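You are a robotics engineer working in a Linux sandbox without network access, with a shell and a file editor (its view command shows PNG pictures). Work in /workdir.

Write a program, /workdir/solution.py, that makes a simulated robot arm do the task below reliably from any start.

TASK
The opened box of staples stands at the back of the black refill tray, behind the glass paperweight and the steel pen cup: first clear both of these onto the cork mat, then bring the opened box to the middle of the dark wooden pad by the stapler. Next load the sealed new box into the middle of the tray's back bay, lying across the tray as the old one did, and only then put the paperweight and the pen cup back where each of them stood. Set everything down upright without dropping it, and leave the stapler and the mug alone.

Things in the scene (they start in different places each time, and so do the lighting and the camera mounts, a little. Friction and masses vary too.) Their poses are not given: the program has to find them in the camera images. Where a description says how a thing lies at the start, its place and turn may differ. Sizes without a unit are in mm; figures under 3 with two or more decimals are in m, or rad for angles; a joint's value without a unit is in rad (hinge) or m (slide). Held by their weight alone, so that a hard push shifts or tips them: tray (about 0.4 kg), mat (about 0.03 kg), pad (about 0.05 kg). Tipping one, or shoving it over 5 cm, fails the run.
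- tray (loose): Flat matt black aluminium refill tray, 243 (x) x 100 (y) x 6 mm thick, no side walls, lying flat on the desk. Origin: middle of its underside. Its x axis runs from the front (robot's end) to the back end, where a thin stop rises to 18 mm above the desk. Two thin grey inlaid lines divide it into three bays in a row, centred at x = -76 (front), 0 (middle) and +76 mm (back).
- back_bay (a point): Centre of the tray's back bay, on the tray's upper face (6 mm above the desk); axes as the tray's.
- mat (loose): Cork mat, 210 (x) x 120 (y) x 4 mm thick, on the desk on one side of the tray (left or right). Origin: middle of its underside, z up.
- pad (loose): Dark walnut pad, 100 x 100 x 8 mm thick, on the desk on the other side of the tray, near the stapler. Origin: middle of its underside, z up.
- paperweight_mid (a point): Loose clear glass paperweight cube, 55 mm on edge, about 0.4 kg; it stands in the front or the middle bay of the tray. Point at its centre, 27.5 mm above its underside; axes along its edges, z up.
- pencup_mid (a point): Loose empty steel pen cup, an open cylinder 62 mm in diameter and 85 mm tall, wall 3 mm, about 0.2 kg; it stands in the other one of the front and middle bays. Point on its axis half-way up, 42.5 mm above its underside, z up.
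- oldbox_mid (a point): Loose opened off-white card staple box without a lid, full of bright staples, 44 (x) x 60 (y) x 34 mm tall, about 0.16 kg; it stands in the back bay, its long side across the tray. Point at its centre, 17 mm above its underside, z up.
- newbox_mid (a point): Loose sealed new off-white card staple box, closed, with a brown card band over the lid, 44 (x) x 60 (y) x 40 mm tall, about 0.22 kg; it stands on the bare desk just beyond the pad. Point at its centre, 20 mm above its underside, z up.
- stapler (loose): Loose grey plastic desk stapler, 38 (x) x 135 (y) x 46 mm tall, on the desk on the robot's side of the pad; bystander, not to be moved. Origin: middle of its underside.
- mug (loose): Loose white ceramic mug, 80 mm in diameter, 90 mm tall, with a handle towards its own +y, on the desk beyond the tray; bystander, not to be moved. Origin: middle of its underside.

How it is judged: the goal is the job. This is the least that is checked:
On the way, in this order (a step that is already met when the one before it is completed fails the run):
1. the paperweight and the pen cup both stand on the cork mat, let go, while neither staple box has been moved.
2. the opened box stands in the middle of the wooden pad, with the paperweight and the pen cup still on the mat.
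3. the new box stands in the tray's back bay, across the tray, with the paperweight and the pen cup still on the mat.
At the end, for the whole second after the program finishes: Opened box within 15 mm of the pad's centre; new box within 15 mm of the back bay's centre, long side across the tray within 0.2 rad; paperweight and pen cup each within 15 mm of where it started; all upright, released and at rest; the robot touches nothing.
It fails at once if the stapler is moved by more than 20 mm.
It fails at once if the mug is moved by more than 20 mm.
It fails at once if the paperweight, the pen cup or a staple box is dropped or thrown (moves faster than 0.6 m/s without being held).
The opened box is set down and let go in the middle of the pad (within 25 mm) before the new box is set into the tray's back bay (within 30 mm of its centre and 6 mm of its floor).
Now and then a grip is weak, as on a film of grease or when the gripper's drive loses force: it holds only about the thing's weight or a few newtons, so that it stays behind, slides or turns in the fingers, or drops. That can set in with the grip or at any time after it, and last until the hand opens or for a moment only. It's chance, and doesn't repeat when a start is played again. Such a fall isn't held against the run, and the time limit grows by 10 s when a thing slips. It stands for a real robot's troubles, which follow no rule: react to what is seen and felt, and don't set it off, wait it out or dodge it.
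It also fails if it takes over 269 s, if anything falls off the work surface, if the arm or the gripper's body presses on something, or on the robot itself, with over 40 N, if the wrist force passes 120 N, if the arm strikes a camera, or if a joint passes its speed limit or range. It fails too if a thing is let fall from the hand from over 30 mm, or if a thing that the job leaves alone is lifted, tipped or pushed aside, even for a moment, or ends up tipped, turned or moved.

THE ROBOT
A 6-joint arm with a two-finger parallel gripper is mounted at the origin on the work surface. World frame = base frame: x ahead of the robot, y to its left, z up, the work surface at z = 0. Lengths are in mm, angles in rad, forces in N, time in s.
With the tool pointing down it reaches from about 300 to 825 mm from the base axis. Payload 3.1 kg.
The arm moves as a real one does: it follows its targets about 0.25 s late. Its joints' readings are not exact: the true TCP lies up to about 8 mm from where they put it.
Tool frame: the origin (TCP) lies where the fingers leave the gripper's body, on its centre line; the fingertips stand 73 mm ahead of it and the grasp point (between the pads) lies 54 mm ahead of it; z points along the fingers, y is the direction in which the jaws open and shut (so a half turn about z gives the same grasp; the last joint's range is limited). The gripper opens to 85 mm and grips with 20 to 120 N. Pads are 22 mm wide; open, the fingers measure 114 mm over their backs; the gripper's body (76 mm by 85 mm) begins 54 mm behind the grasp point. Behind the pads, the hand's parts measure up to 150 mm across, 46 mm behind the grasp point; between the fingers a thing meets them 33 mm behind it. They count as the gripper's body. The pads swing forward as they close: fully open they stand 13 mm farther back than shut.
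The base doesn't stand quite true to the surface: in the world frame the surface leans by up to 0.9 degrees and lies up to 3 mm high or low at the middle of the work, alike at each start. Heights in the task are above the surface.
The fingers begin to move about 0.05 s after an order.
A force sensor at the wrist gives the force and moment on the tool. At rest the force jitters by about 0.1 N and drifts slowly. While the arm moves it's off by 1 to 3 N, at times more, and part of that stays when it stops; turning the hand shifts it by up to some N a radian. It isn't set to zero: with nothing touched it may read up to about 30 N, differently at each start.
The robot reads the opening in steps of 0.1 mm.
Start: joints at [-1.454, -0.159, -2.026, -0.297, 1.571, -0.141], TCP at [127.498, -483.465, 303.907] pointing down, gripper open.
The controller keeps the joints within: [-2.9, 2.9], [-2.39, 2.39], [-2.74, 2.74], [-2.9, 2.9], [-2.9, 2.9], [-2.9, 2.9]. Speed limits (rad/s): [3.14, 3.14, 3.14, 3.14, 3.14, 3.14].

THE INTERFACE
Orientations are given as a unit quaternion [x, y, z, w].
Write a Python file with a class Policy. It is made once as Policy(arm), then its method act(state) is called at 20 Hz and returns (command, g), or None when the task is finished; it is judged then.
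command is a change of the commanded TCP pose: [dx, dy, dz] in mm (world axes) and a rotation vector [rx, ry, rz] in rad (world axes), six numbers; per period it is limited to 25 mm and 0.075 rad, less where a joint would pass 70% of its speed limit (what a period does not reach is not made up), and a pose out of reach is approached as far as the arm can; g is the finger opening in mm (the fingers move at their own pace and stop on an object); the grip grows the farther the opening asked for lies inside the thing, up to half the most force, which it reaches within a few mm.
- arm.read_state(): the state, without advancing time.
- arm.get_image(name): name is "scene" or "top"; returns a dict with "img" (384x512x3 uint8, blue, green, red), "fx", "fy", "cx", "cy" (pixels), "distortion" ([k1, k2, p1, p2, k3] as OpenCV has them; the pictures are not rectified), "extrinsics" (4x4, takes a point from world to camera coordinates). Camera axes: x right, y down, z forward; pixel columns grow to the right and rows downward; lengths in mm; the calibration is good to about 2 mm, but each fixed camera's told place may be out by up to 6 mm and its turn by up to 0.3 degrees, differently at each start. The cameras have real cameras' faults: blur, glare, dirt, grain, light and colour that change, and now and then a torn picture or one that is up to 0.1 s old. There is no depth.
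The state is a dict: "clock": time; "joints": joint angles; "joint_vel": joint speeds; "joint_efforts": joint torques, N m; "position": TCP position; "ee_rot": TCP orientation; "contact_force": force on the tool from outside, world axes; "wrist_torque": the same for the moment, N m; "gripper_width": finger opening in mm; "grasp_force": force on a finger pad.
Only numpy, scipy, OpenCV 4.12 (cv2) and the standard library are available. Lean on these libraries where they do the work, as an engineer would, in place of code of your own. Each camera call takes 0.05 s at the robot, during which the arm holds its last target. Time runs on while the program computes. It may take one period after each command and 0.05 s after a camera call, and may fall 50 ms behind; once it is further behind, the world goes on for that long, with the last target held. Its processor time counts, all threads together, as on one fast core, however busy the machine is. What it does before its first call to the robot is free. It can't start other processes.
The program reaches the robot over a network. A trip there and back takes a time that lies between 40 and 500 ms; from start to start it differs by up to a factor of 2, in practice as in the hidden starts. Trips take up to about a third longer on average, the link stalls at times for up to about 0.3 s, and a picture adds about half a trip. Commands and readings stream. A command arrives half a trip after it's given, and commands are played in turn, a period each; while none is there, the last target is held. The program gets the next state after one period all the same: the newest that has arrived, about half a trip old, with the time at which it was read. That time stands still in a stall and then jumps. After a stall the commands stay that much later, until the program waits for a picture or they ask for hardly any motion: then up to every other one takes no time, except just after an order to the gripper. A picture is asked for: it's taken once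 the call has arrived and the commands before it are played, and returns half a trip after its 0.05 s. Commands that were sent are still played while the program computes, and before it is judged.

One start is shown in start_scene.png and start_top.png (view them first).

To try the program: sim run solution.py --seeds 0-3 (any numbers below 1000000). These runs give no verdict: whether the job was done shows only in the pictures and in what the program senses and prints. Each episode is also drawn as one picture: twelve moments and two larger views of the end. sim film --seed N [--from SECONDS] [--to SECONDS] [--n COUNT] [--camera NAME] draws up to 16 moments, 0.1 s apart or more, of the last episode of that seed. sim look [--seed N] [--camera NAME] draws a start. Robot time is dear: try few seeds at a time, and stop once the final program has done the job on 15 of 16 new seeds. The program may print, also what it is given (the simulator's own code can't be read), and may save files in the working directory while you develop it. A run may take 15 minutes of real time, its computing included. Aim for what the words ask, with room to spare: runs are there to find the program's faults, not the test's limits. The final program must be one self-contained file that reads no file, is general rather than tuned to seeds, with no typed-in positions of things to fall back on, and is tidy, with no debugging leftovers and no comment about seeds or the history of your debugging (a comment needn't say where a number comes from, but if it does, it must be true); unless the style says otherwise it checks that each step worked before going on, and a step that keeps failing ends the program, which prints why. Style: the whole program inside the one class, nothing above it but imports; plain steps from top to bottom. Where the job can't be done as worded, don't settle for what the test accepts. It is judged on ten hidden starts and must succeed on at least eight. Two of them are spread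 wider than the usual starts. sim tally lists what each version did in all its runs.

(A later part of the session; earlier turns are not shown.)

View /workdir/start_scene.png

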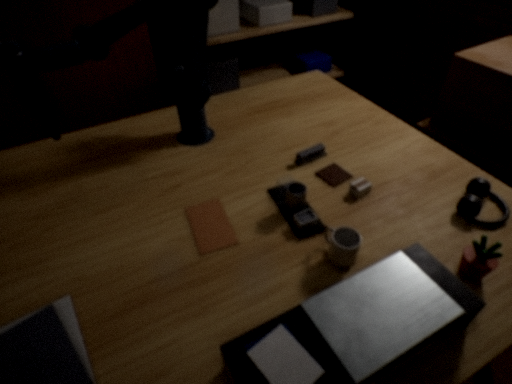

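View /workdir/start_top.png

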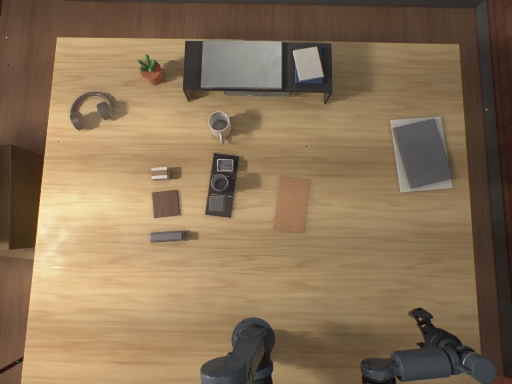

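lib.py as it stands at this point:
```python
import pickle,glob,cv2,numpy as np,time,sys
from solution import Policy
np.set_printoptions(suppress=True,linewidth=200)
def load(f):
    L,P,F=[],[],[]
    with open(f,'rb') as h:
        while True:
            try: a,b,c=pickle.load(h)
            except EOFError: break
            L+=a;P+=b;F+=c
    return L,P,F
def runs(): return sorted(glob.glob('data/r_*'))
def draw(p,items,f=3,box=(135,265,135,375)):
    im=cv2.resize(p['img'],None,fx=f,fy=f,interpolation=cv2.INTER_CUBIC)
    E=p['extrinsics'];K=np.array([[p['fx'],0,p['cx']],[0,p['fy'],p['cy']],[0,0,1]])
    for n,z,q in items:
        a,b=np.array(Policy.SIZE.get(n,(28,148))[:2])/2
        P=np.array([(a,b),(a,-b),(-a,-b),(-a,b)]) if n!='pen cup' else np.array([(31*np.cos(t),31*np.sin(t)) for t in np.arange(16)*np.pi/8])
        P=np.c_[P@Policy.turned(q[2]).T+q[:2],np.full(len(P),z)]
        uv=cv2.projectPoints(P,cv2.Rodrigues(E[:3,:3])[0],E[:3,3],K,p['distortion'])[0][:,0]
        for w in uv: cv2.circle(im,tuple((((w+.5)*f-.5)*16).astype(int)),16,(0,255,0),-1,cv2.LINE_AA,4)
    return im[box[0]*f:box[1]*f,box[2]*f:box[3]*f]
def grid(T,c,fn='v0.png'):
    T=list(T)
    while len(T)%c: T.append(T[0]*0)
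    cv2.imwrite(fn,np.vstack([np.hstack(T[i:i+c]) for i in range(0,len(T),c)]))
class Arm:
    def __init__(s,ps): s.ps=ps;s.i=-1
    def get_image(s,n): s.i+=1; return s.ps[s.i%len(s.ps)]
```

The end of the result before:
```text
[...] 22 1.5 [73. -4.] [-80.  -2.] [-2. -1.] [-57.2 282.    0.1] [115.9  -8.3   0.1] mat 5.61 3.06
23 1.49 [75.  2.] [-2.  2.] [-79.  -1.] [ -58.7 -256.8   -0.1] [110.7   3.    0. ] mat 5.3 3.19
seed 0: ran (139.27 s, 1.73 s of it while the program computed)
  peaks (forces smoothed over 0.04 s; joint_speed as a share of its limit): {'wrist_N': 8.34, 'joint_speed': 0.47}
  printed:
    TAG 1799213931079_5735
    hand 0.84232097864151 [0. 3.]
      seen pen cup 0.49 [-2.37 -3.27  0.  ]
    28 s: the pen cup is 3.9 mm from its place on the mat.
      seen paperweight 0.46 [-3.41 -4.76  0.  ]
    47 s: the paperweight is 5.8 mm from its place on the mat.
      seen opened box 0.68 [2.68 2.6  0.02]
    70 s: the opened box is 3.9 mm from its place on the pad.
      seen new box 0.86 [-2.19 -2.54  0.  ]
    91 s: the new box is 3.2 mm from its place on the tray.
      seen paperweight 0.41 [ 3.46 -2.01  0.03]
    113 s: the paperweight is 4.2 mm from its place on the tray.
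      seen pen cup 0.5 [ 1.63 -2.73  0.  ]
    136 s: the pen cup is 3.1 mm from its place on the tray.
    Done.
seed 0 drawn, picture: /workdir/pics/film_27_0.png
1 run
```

View /workdir/pics/film_27_0.png

```bash
cd /workdir; cat > show.py <<'E'
from lib import *
f=runs()[int(sys.argv[1])] if len(sys.argv[1])<4 else glob.glob('data/r_%s*'%sys.argv[1])[0]
L,P,F=load(f)
T=[]
for n in sorted({x[0] for x in F}):
    T.append(draw(P[n-1][0],[(x[1],x[2],x[4][1]) for x in F if x[0]==n and x[4] is not None],3,(140,280,135,375)))
grid(T,3)
if len(sys.argv)>2:
  t0,t1,k=float(sys.argv[2]),float(sys.argv[3]),int(sys.argv[4])
  for st,p,g,n in L[::k]:
    if t0<=st['clock']<=t1: print('%.2f'%st['clock'],p.round(1),st['position'].round(1),st['contact_force'].round(1),round(g,1),round(st['gripper_width'],1),round(st['grasp_force'],1),n)
E
python3 show.py -1 10 48 4
```

View /workdir/v0.png

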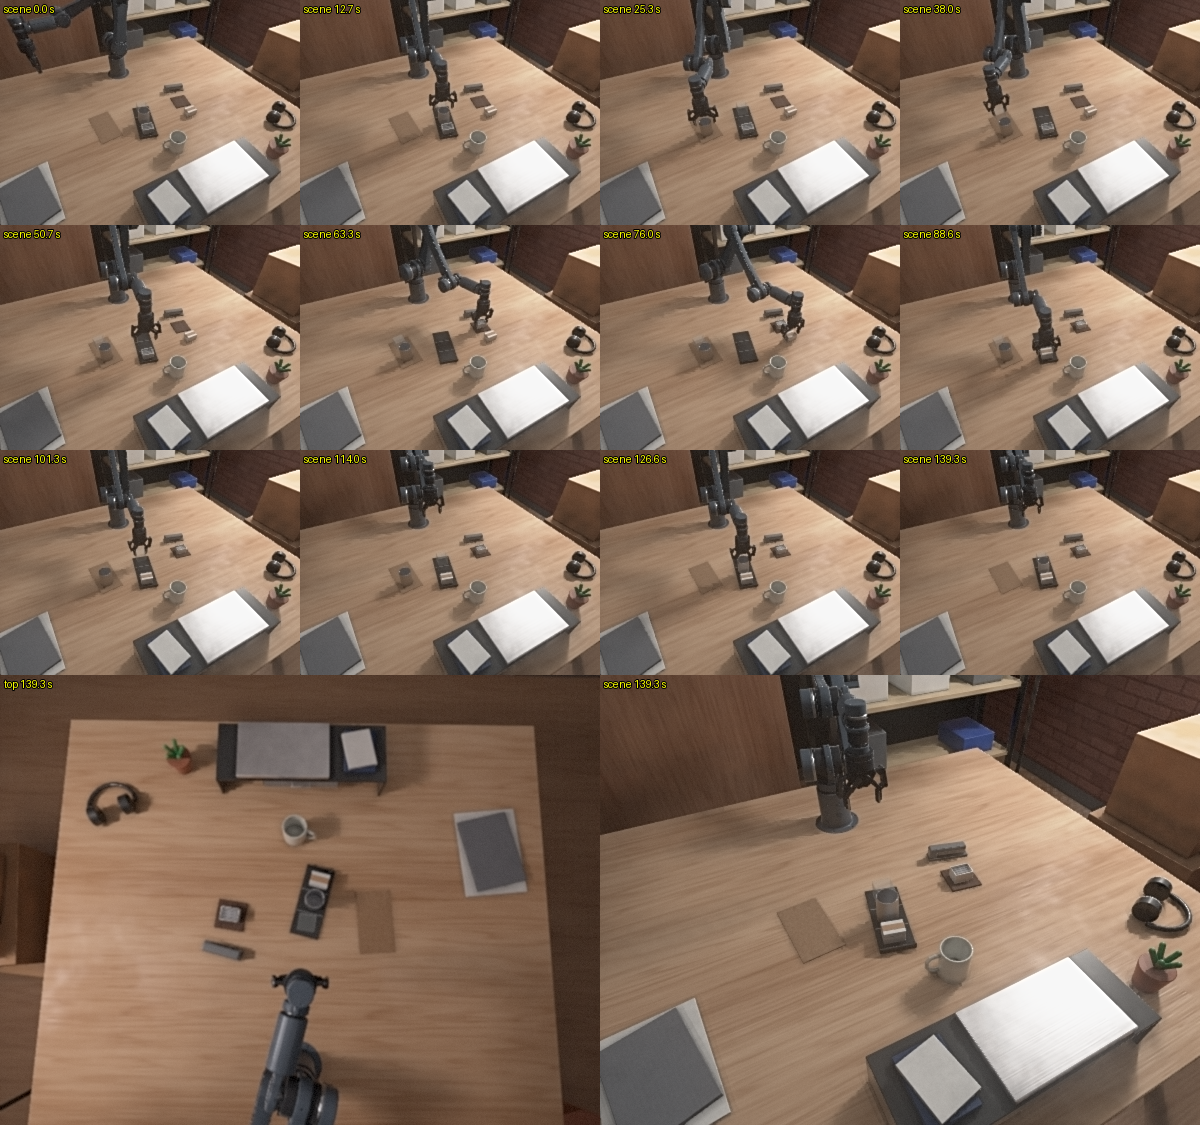

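```text
10.51 [341.5  -2.4 204.2] [330.    0.2 204.9] [ 1.3  4.  -7.7] 85 85.0 0.0 transfer/pick/move/follow
10.77 [393.2 -13.2 200.4] [329.9   0.3 205. ] [ 1.1  3.9 -7.4] 85 85.0 0.0 transfer/pick/move/follow
10.96 [456.4 -26.3 195.8] [329.9   0.3 205. ] [ 1.3  4.  -7.7] 85 85.0 0.0 transfer/pick/move/follow
11.17 [514.4 -38.4 191.5] [330.    0.3 204.9] [ 0.7  4.4 -7. ] 85 85.0 0.0 transfer/pick/move/follow
11.38 [535.1 -42.8 190. ] [342.3  -2.4 200.3] [ 0.3  3.4 -7.7] 85 85.0 0.0 transfer/pick/move/follow
11.57 [535.4 -42.8 188.2] [385.  -11.7 199.8] [ 0.8  4.2 -7.4] 85 85.0 0.0 transfer/pick/move/follow
11.68 [535.4 -42.8 172.9] [415.6 -18.4 198.4] [ 0.8  2.  -5.7] 85 85.0 0.0 transfer/pick/move/follow
11.97 [535.4 -42.8 150.9] [496.6 -36.8 191.4] [ 2.9  3.3 -8.2] 85 85.0 0.0 transfer/pick/move/follow
12.18 [535.4 -42.8 139.6] [522.5 -45.  187.5] [ 2.   4.4 -8.5] 85 85.0 0.0 transfer/pick/move/follow
12.36 [535.4 -42.8 139. ] [531.6 -44.8 186.4] [ 1.9  4.8 -7.9] 85 85.0 0.0 transfer/pick/settle
12.53 [535.4 -42.8 139. ] [535.7 -43.7 179. ] [ 1.   5.4 -7.5] 85 85.0 0.0 transfer/pick/settle
12.72 [535.4 -42.8 139. ] [536.8 -43.1 161.4] [ 1.2  4.  -7.5] 85 85.0 0.0 transfer/pick/settle
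12.88 [535.4 -42.8 139. ] [536.1 -42.8 149.1] [ 0.8  4.5 -7.8] 85 85.0 0.0 transfer/pick/settle
13.18 [535.4 -42.8 139. ] [535.6 -42.7 140.3] [ 1.3  4.5 -7.6] 85 85.0 0.0 transfer/pick/settle/wait
13.36 [535.4 -42.8 139. ] [535.5 -42.7 139.4] [ 1.4  4.3 -7.7] 60 85.0 0.0 transfer/pick/wait
13.57 [535.4 -42.8 139. ] [535.5 -42.7 139.1] [ 1.1  4.4 -7.7] 60 85.0 0.0 transfer/pick/wait
13.76 [535.4 -42.8 139. ] [535.4 -42.7 139. ] [ 1.3  4.3 -7.6] 60 85.0 0.0 transfer/pick/wait
13.97 [535.4 -42.8 139. ] [535.4 -42.7 139. ] [ 1.2  4.2 -7.5] 60 81.5 0.0 transfer/pick/wait
14.18 [535.4 -42.8 139. ] [535.5 -42.5 139.2] [ 0.6  5.2 -4.5] 60 60.3 11.7 transfer/pick/wait
14.36 [535.4 -42.8 139. ] [535.5 -42.5 139.2] [ 1.   4.6 -5.3] 60 60.3 11.9 transfer/pick/wait
14.54 [535.4 -42.8 139. ] [535.5 -42.5 139.2] [ 1.   4.7 -5.1] 60 60.3 11.9 transfer/pick/wait
14.77 [535.4 -42.8 139. ] [535.5 -42.5 139.2] [ 1.1  4.7 -5.2] 60 60.3 11.9 transfer/pick/wait
14.97 [535.4 -42.8 139.9] [535.5 -42.5 139.2] [ 1.   4.7 -5.2] 60 60.3 11.9 transfer/carry/move/follow
15.15 [535.4 -42.8 147.5] [535.5 -42.5 139.2] [ 0.9  4.7 -5.2] 60 60.3 11.9 transfer/carry/move/follow
15.30 [535.4 -42.8 158.5] [535.5 -42.5 139.2] [ 1.1  4.7 -5.2] 60 60.3 11.9 transfer/carry/move/follow
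15.54 [535.4 -42.8 166.1] [535.5 -42.5 139.2] [ 1.   4.7 -5.1] 60 60.3 11.9 transfer/carry/move/follow
15.74 [535.4 -42.9 167. ] [535.5 -42.5 139.2] [ 1.1  4.7 -5.2] 60 60.3 11.9 transfer/carry/follow
15.97 [533.2 -51.6 167. ] [532.6 -42.1 141.5] [  1.5   4.7 -11. ] 60 60.1 12.0 transfer/carry/follow
16.18 [527.1 -75.7 167. ] [534.2 -42.4 154.9] [ 1.2  4.2 -9.9] 60 60.1 12.0 transfer/carry/follow
16.38 [ 520.4 -102.1  167. ] [535.  -42.6 163.4] [  1.    3.7 -10.2] 60 60.1 12.0 transfer/carry/follow
16.53 [ 523.1 -128.4  167. ] [535.1 -42.6 165.7] [  1.2   4.4 -10.1] 60 60.1 12.0 transfer/carry/follow
16.76 [ 529.9 -154.8  167. ] [534.7 -47.5 167.5] [  1.1   5.1 -10.2] 60 60.1 12.0 transfer/carry/follow
16.96 [ 536.6 -181.1  167. ] [532.2 -63.1 169.6] [  1.4   4.3 -10.1] 60 60.1 12.0 transfer/carry/follow
17.17 [ 532.6 -207.4  167. ] [524.2 -90.9 167.4] [ 1.   4.9 -9.2] 60 60.1 12.0 transfer/carry/follow
17.38 [ 526.  -233.6  167. ] [ 521.  -119.5  167. ] [  0.5   4.1 -11.9] 60 60.1 12.0 transfer/carry/follow
17.56 [ 521.5 -251.4  167. ] [ 526.4 -145.4  167.7] [  0.8   5.8 -12.1] 60 60.1 12.0 transfer/carry/follow
17.75 [ 521.  -253.5  167. ] [ 532.7 -169.8  167.1] [  1.4   4.2 -10.5] 60 60.1 12.0 transfer/carry/settle
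17.97 [ 521.  -253.5  167. ] [ 533.5 -196.2  166.9] [ 1.4  5.9 -9.3] 60 60.1 12.0 transfer/carry/settle
18.16 [ 521.  -253.5  167. ] [ 529.4 -219.3  166.9] [  0.8   3.8 -11.1] 60 60.1 12.0 transfer/carry/settle
18.27 [ 521.  -253.5  167. ] [ 526.2 -232.9  166.9] [  1.3   3.8 -10. ] 60 60.1 12.0 transfer/carry/settle
18.48 [ 521.  -253.5  167. ] [ 522.4 -247.7  166.9] [  1.4   4.  -10.7] 60 60.1 12.0 transfer/carry/settle
18.77 [ 521.  -253.5  167. ] [ 521.2 -252.6  166.9] [  1.2   4.3 -10.2] 60 60.1 12.0 transfer/carry/settle/wait
18.95 [ 521.  -253.5  166.8] [ 521.1 -253.1  166.9] [  1.4   4.5 -10.3] 60 60.1 12.0 transfer/set_down/move/follow
19.15 [ 521.  -253.5  164. ] [ 521.  -253.3  166.9] [  1.5   4.3 -10.2] 60 60.1 12.0 transfer/set_down/move/follow
19.34 [ 521.  -253.5  158.5] [ 521.  -253.4  166.9] [  1.4   4.4 -10.4] 60 60.1 12.0 transfer/set_down/move/follow
19.57 [ 521.  -253.5  152.9] [ 521.  -253.4  166.9] [  1.5   4.4 -10.3] 60 60.1 12.0 transfer/set_down/move/follow
19.77 [ 521.  -253.5  147.3] [ 521.  -253.4  166.7] [  1.4   4.4 -10.2] 60 60.1 12.0 transfer/set_down/move/follow
19.93 [ 521.  -253.5  143.5] [ 520.8 -253.3  165.1] [  1.3   4.2 -10.1] 60 60.1 12.0 transfer/set_down/move/follow
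20.18 [ 521.  -253.5  143. ] [ 522.5 -254.4  162.4] [ 1.3  3.9 -9.8] 60 60.1 12.0 transfer/set_down/settle
20.38 [ 521.  -253.5  143. ] [ 521.8 -253.9  156. ] [  1.7   4.2 -10.2] 60 60.1 12.0 transfer/set_down/settle
20.56 [ 521.  -253.5  143. ] [ 521.3 -253.6  150.3] [  1.4   4.4 -10.3] 60 60.1 12.0 transfer/set_down/settle
20.71 [ 521.  -253.5  143. ] [ 521.1 -253.5  146.4] [  1.5   4.2 -10.8] 60 60.1 12.0 transfer/set_down/settle
20.98 [ 521.  -253.5  143. ] [ 521.  -253.4  143.5] [  1.5   4.1 -10.3] 60 60.1 12.0 transfer/set_down/settle/wait
21.09 [ 521.  -253.5  142.8] [ 521.  -253.4  143.2] [  1.5   4.3 -10.1] 60 60.1 12.0 transfer/set_down
21.37 [ 521.  -253.5  142.5] [ 521.  -253.4  143. ] [  1.3   4.4 -10.1] 60 60.1 12.0 transfer/set_down
21.54 [ 521.  -253.5  142.2] [ 521.  -253.4  143. ] [  1.3   4.3 -10. ] 60 60.1 12.0 transfer/set_down
21.70 [ 521.  -253.5  141.9] [ 521.  -253.4  142.9] [  1.2   4.3 -10.1] 60 60.1 12.0 transfer/set_down
21.95 [ 521.  -253.5  141.6] [ 520.9 -253.4  142.7] [  1.3   4.4 -10. ] 60 60.1 12.0 transfer/set_down
22.15 [ 521.  -253.5  141.3] [ 521.  -253.4  142.5] [  1.2   4.4 -10.2] 60 60.1 12.0 transfer/set_down
22.36 [ 521.  -253.5  141. ] [ 521.1 -253.5  142.3] [  1.2   4.5 -10.1] 60 60.1 12.0 transfer/set_down
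22.51 [ 521.  -253.5  140.7] [ 521.1 -253.5  142.2] [  1.3   4.5 -10. ] 60 60.1 12.0 transfer/set_down
22.77 [ 521.  -253.5  140.4] [ 520.8 -253.3  141.4] [  1.3   4.2 -10.2] 60 60.1 12.0 transfer/set_down
22.98 [ 521.  -253.5  140.1] [ 521.  -253.4  141.2] [  1.2   4.5 -10.2] 60 60.1 12.0 transfer/set_down
23.11 [ 521.  -253.5  139.8] [ 521.  -253.4  141.1] [  1.3   4.3 -10.1] 60 60.1 12.0 transfer/set_down
23.35 [ 521.  -253.5  139.5] [ 521.1 -253.5  140.8] [  1.4   4.4 -10.1] 60 60.1 12.0 transfer/set_down
23.57 [ 521.  -253.5  139.2] [ 521.1 -253.5  140.6] [ 1.8  4.2 -9.9] 60 60.1 12.0 transfer/set_down
23.73 [ 521.  -253.5  138.9] [ 520.9 -253.3  140. ] [  1.3   4.2 -10. ] 60 60.1 12.0 transfer/set_down
23.97 [ 521.  -253.5  138.6] [ 520.9 -253.4  139.7] [  1.4   4.3 -10.1] 60 60.1 12.0 transfer/set_down
24.06 [ 521.  -253.5  138.3] [ 521.  -253.4  139.6] [  1.1   4.3 -10. ] 60 60.1 12.1 transfer/set_down
24.37 [ 521.  -253.5  138.1] [ 521.2 -253.5  139.6] [ 0.5  4.6 -7.3] 85 60.1 12.3 transfer/release/wait
24.54 [ 521.  -253.5  138.1] [ 521.3 -253.6  139.6] [ 0.5  4.6 -6.5] 85 60.1 12.3 transfer/release/wait
24.70 [ 521.  -253.5  138.1] [ 521.4 -253.6  139.6] [-0.3  5.1 -4.9] 85 60.1 12.5 transfer/release/wait
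24.96 [ 521.  -253.5  138.1] [ 521.5 -253.7  139.5] [-1.5  5.8 -0.3] 85 60.1 12.9 transfer/release/wait
25.13 [ 521.  -253.5  140.5] [ 520.8 -253.2  137.6] [ 1.4  4.3 -7.6] 85 77.4 0.0 transfer/release/move/follow
25.38 [ 521.  -253.5  160.5] [ 520.7 -253.2  137.5] [ 1.3  4.3 -7.6] 85 85.0 0.0 transfer/release/move/follow
25.57 [ 521.  -253.5  184.6] [ 520.7 -253.2  137.5] [ 1.4  4.4 -7.7] 85 85.0 0.0 transfer/release/move/follow
25.66 [ 521.  -253.5  190. ] [ 520.7 -253.2  137.5] [ 1.3  4.5 -7.7] 85 85.0 0.0 transfer/release/move/follow
25.95 [ 513.3 -244.8  193.5] [ 519.8 -252.7  137.5] [ 1.6  4.4 -8.2] 85 85.0 0.0 transfer/move/follow
26.16 [ 478.9 -205.2  209. ] [ 520.1 -252.8  156.3] [ 2.5  3.2 -9.1] 85 85.0 0.0 transfer/move/follow
26.37 [ 436.8 -156.9  228.1] [ 520.6 -253.2  174.6] [ 1.4  3.3 -7.7] 85 85.0 0.0 transfer/move/follow
26.57 [ 394.7 -108.7  247.1] [ 521.  -253.4  185.5] [ 1.5  4.  -7.7] 85 85.0 0.0 transfer/move/follow
26.75 [352.6 -60.4 266.2] [ 520.2 -252.9  191.4] [ 1.9  3.  -8.4] 85 85.0 0.0 transfer/move/follow
26.91 [314.  -16.  283.7] [ 508.7 -241.8  198.5] [ 1.3  4.9 -9. ] 85 85.0 0.0 transfer/move/follow
27.07 [300.2  -0.2 289.9] [ 485.8 -214.7  211.2] [ 3.3  3.9 -7.6] 85 85.0 0.0 transfer/move/follow
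27.34 [300.  -0. 290.] [ 432.7 -151.8  238.5] [ 1.7  6.  -8.2] 85 85.0 0.0 transfer/wait
27.51 [300.  -0. 290.] [ 402.6 -113.9  252.6] [ 3.2  5.3 -6.1] 85 85.0 0.0 transfer/wait
29.47 [304.8  -0.6 287. ] [300.    0.1 289.9] [ 1.4  4.2 -7.5] 85 85.0 0.0 transfer/pick/move/follow
29.70 [344.1  -5.4 262.6] [300.    0.1 289.9] [ 1.4  4.1 -7.8] 85 85.0 0.0 transfer/pick/move/follow
29.91 [402.4 -12.6 226.4] [300.    0.1 289.9] [ 1.4  4.2 -7.8] 85 85.0 0.0 transfer/pick/move/follow
30.12 [450.2 -18.4 196.6] [300.    0.1 289.9] [ 1.4  4.1 -7.6] 85 85.0 0.0 transfer/pick/move/follow
30.15 [460.8 -19.7 190. ] [300.    0.1 289.9] [ 1.   4.  -7.5] 85 85.0 0.0 transfer/pick/move/follow
30.45 [460.8 -19.7 185.8] [328.   -3.4 276. ] [ 0.9  3.9 -7.1] 85 85.0 0.0 transfer/pick/move/follow
30.66 [460.8 -19.7 166.9] [358.6  -7.5 248.6] [-0.2  3.8 -8.7] 85 85.0 0.0 transfer/pick/move/follow
30.92 [460.8 -19.7 143.7] [412.6 -14.1 216. ] [ 2.1  3.4 -8.1] 85 85.0 0.0 transfer/pick/move/follow
31.12 [460.8 -19.7 121.2] [444.1 -20.3 194. ] [ 1.5  4.  -8.2] 85 85.0 0.0 transfer/pick/move/follow
31.29 [460.8 -19.7 109.6] [453.7 -22.7 187.8] [ 1.   5.  -8.4] 85 85.0 0.0 transfer/pick/move/follow
31.43 [460.8 -19.7 109. ] [458.3 -21.7 184.2] [ 0.8  3.5 -7.2] 85 85.0 0.0 transfer/pick/settle
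31.70 [460.8 -19.7 109. ] [463.4 -21.2 165.2] [ 1.1  4.5 -7.4] 85 85.0 0.0 transfer/pick/settle
31.82 [460.8 -19.7 109. ] [463.7 -21.2 152.4] [ 2.4  4.7 -7.5] 85 85.0 0.0 transfer/pick/settle
32.11 [460.8 -19.7 109. ] [463.6 -21.2 122.6] [ 1.2  4.6 -8. ] 85 85.0 0.0 transfer/pick/settle
32.31 [460.8 -19.7 109. ] [462.1 -20.6 112.8] [ 2.   3.6 -8.5] 85 85.0 0.0 transfer/pick/settle
32.52 [460.8 -19.7 109. ] [461.4 -19.8 110. ] [ 1.3  4.3 -7.7] 85 85.0 0.0 transfer/pick/settle/wait
32.72 [460.8 -19.7 109. ] [461.1 -19.6 109.3] [ 1.4  4.2 -7.5] 53 85.0 0.0 transfer/pick/wait
32.92 [460.8 -19.7 109. ] [460.9 -19.6 109. ] [ 1.3  4.1 -7.6] 53 85.0 0.0 transfer/pick/wait
33.08 [460.8 -19.7 109. ] [460.9 -19.6 109. ] [ 1.4  4.2 -7.5] 53 85.0 0.0 transfer/pick/wait
33.29 [460.8 -19.7 109. ] [460.9 -19.6 108.9] [ 1.2  4.2 -7.4] 53 85.0 0.0 transfer/pick/wait
33.42 [460.8 -19.7 109. ] [460.9 -19.6 108.9] [ 1.3  4.2 -7.4] 53 73.9 0.0 transfer/pick/wait
33.72 [460.8 -19.7 109. ] [461.4 -18.7 109.5] [ 0.8  4.6 -3.2] 53 54.0 56.9 transfer/pick/wait
33.92 [460.8 -19.7 109. ] [461.4 -18.7 109.5] [ 0.9  4.3 -3.8] 53 54.0 56.9 transfer/pick/wait
34.11 [460.8 -19.7 109. ] [461.4 -18.7 109.5] [ 0.9  4.5 -3.8] 53 54.0 56.9 transfer/pick/wait
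34.26 [460.8 -19.7 109.9] [461.4 -18.7 109.5] [ 0.9  4.3 -3.8] 53 54.0 56.9 transfer/carry/move/follow
34.39 [460.8 -19.7 117.5] [461.4 -18.7 109.5] [ 0.9  4.4 -3.8] 53 54.0 56.9 transfer/carry/move/follow
34.69 [460.8 -19.7 128.5] [461.4 -18.7 109.5] [ 0.9  4.3 -3.8] 53 54.0 56.9 transfer/carry/move/follow
34.90 [460.8 -19.7 136.1] [461.4 -18.7 109.5] [ 0.9  4.2 -3.8] 53 54.0 56.9 transfer/carry/move/follow
35.10 [460.8 -19.9 137. ] [461.4 -18.7 109.5] [ 1.   4.4 -3.7] 53 54.0 56.9 transfer/carry/follow
35.26 [458.6 -28.5 137. ] [459.5 -18.6 109.7] [  1.2   3.3 -12.4] 53 54.0 56.9 transfer/carry/follow
35.46 [452.5 -52.8 137. ] [457.7 -18.7 117.4] [  0.1   3.5 -12.9] 53 54.0 56.9 transfer/carry/follow
35.68 [445.8 -79.3 137. ] [460.  -19.3 130.4] [  1.5   4.  -12.5] 53 54.0 56.9 transfer/carry/follow
35.90 [ 442.1 -106.2  137. ] [460.5 -19.4 135.4] [  1.2   4.  -12.3] 53 54.0 56.9 transfer/carry/follow
36.12 [ 441.2 -133.5  137. ] [460.4 -22.8 137.6] [  0.8   4.4 -12.5] 53 54.0 56.9 transfer/carry/follow
36.31 [ 440.4 -160.8  137. ] [457.4 -42.  139.2] [  1.2   3.1 -12.6] 53 54.0 57.1 transfer/carry/follow
36.49 [ 439.6 -188.1  137. ] [450.3 -65.8 137.7] [  1.5   3.6 -12.5] 53 54.0 57.1 transfer/carry/follow
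36.70 [ 433.  -214.5  137. ] [443.9 -92.5 137.2] [  0.9   4.1 -12.7] 53 54.0 57.1 transfer/carry/follow
36.88 [ 426.3 -240.9  137. ] [ 439.3 -114.6  136.5] [ -0.1   4.5 -12.9] 53 54.0 57.0 transfer/carry/follow
37.05 [ 421.8 -258.7  137. ] [ 438.4 -136.7  137. ] [  1.9   2.6 -12.3] 53 54.0 57.0 transfer/carry/follow
37.25 [ 421.2 -260.8  137. ] [ 437.3 -163.6  137. ] [  0.9   3.4 -11.9] 53 54.0 56.9 transfer/carry/settle
37.43 [ 421.2 -260.8  137. ] [ 435.  -188.3  137. ] [  1.5   3.6 -12.9] 53 54.0 56.9 transfer/carry/settle
37.70 [ 421.2 -260.8  137. ] [ 427.7 -223.7  137. ] [  2.    3.5 -12.4] 53 54.0 56.9 transfer/carry/settle
37.87 [ 421.2 -260.8  137. ] [ 423.7 -244.2  137.2] [ -0.2   3.  -11.8] 53 54.0 56.9 transfer/carry/settle
38.11 [ 421.2 -260.8  137. ] [ 421.5 -257.6  136.8] [  1.    3.6 -12.2] 53 54.0 56.9 transfer/carry/settle
38.27 [ 421.2 -260.8  137. ] [ 421.3 -259.7  136.8] [  1.2   4.1 -12.8] 53 54.0 56.9 transfer/carry/settle/wait
38.52 [ 421.2 -260.8  137. ] [ 421.3 -260.5  136.9] [  1.2   4.  -12.5] 53 54.0 56.9 transfer/set_down/move/follow
38.69 [ 421.2 -260.8  135.1] [ 421.3 -260.6  136.9] [  1.3   4.1 -12.7] 53 54.0 56.9 transfer/set_down/move/follow
38.90 [ 421.2 -260.8  129.9] [ 421.2 -260.7  136.9] [  1.3   4.  -12.5] 53 54.0 56.9 transfer/set_down/move/follow
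39.12 [ 421.2 -260.8  124.3] [ 421.3 -260.7  136.9] [  1.3   4.1 -12.6] 53 54.0 56.9 transfer/set_down/move/follow
39.31 [ 421.2 -260.8  118.6] [ 421.2 -260.7  136.7] [  1.2   4.1 -12.6] 53 54.0 56.9 transfer/set_down/move/follow
39.49 [ 421.2 -260.8  114. ] [ 420.9 -260.5  134.7] [  0.6   4.1 -12.8] 53 54.0 56.9 transfer/set_down/move/follow
39.72 [ 421.2 -260.8  113. ] [ 422.4 -261.6  132.1] [  1.6   3.8 -12.4] 53 54.0 56.9 transfer/set_down/move/follow
39.92 [ 421.2 -260.8  113. ] [ 422.4 -261.7  127.3] [  1.6   3.9 -12.4] 53 54.0 56.9 transfer/set_down/settle
40.12 [ 421.2 -260.8  113. ] [ 421.6 -261.   120.9] [  1.    4.1 -12.7] 53 54.0 56.9 transfer/set_down/settle
40.22 [ 421.2 -260.8  113. ] [ 421.5 -260.9  118.4] [  0.9   4.  -12.1] 53 54.0 56.9 transfer/set_down/settle
40.48 [ 421.2 -260.8  113. ] [ 421.3 -260.8  114. ] [  1.3   4.  -12.5] 53 54.0 56.9 transfer/set_down/settle/wait
40.70 [ 421.2 -260.8  112.8] [ 421.3 -260.8  113.2] [  1.2   3.9 -12.4] 53 54.0 56.9 transfer/set_down
40.88 [ 421.2 -260.8  112.5] [ 421.3 -260.7  113. ] [  1.1   4.2 -12.3] 53 54.0 56.9 transfer/set_down
41.09 [ 421.2 -260.8  112.2] [ 421.3 -260.7  113. ] [  1.    3.9 -12.3] 53 54.0 56.9 transfer/set_down
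41.27 [ 421.2 -260.8  111.9] [ 421.3 -260.7  112.9] [  1.1   4.2 -12.4] 53 54.0 56.9 transfer/set_down
41.48 [ 421.2 -260.8  111.6] [ 421.3 -260.7  112.8] [  1.2   4.2 -12.5] 53 54.0 56.9 transfer/set_down
41.72 [ 421.2 -260.8  111.3] [ 421.3 -260.7  112.5] [  1.3   4.2 -12.6] 53 54.0 56.9 transfer/set_down
41.87 [ 421.2 -260.8  111. ] [ 421.2 -260.7  112.3] [  1.    4.1 -12.3] 53 54.0 56.9 transfer/set_down
42.08 [ 421.2 -260.8  110.7] [ 421.3 -260.7  112. ] [  1.2   4.2 -12.5] 53 54.0 56.9 transfer/set_down
42.24 [ 421.2 -260.8  110.4] [ 421.3 -260.7  111.7] [  1.4   4.1 -12.4] 53 54.0 56.9 transfer/set_down
42.52 [ 421.2 -260.8  110.1] [ 421.3 -260.7  111.3] [  1.1   3.9 -12.4] 53 54.0 56.9 transfer/set_down
42.72 [ 421.2 -260.8  109.8] [ 421.3 -260.7  111. ] [  1.2   4.  -12.4] 53 54.0 56.9 transfer/set_down
42.91 [ 421.2 -260.8  109.5] [ 421.2 -260.7  110.7] [  1.2   4.2 -12.6] 53 54.0 56.9 transfer/set_down
43.06 [ 421.2 -260.8  109.2] [ 421.3 -260.8  110.7] [  1.    4.3 -11.4] 53 54.0 57.0 transfer/set_down
43.19 [ 421.2 -260.8  109.1] [ 421.4 -260.8  110.7] [ 0.7  4.5 -9.9] 85 54.0 57.3 transfer/release/wait
43.51 [ 421.2 -260.8  109.1] [ 421.7 -261.   110.6] [-0.7  5.2 -5.4] 85 54.0 57.8 transfer/release/wait
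43.70 [ 421.2 -260.8  109.1] [ 421.8 -261.1  110.6] [-1.6  5.6 -1.8] 85 54.0 58.2 transfer/release/wait
43.88 [ 421.2 -260.8  109.1] [ 421.9 -261.1  110.3] [ 1.2  3.6 -7.5] 85 55.5 2.5 transfer/release/wait
44.12 [ 421.2 -260.8  114.4] [ 421.2 -260.6  109. ] [ 1.3  3.9 -7.5] 85 84.9 0.0 transfer/release/move/follow
44.23 [ 421.2 -260.8  138.5] [ 421.2 -260.6  108.9] [ 1.5  4.  -7.5] 85 85.0 0.0 transfer/release/move/follow
44.51 [ 421.2 -260.8  167.8] [ 421.2 -260.6  108.9] [ 1.3  4.1 -7.8] 85 85.0 0.0 transfer/release/move/follow
44.71 [ 421.2 -260.8  187.6] [ 421.2 -260.6  108.9] [ 1.1  4.  -7.7] 85 85.0 0.0 transfer/release/move/follow
44.88 [ 421.1 -260.6  190.1] [ 420.7 -260.1  110.2] [ 1.3  4.  -8.3] 85 85.0 0.0 transfer/move/follow
45.08 [ 412.3 -241.6  197.4] [ 419.3 -259.   126.3] [ 0.5  3.3 -7.7] 85 85.0 0.0 transfer/move/follow
45.27 [ 387.6 -188.4  217.8] [ 419.8 -259.4  151.3] [ 0.4  4.5 -7.4] 85 85.0 0.0 transfer/move/follow
45.49 [ 360.6 -130.4  240. ] [ 420.  -259.5  175.3] [ 0.7  3.  -7.6] 85 85.0 0.0 transfer/move/follow
45.72 [333.7 -72.5 262.2] [ 419.7 -259.3  186.6] [ 1.   4.5 -8.5] 85 85.0 0.0 transfer/move/follow
45.91 [308.9 -19.2 282.6] [ 413.7 -246.   199.4] [ 1.5  2.  -8.6] 85 85.0 0.0 transfer/move/follow
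46.12 [300.1  -0.3 289.9] [ 397.2 -208.4  215.6] [ 0.9  2.4 -7.6] 85 85.0 0.0 transfer/move/follow
46.32 [300.  -0. 290.] [ 375.3 -158.2  236.4] [ 1.4  3.1 -9.7] 85 85.0 0.0 transfer/wait
46.50 [300.  -0. 290.] [ 352.3 -106.1  256.8] [  2.    5.8 -10.1] 85 85.0 0.0 transfer/wait
```

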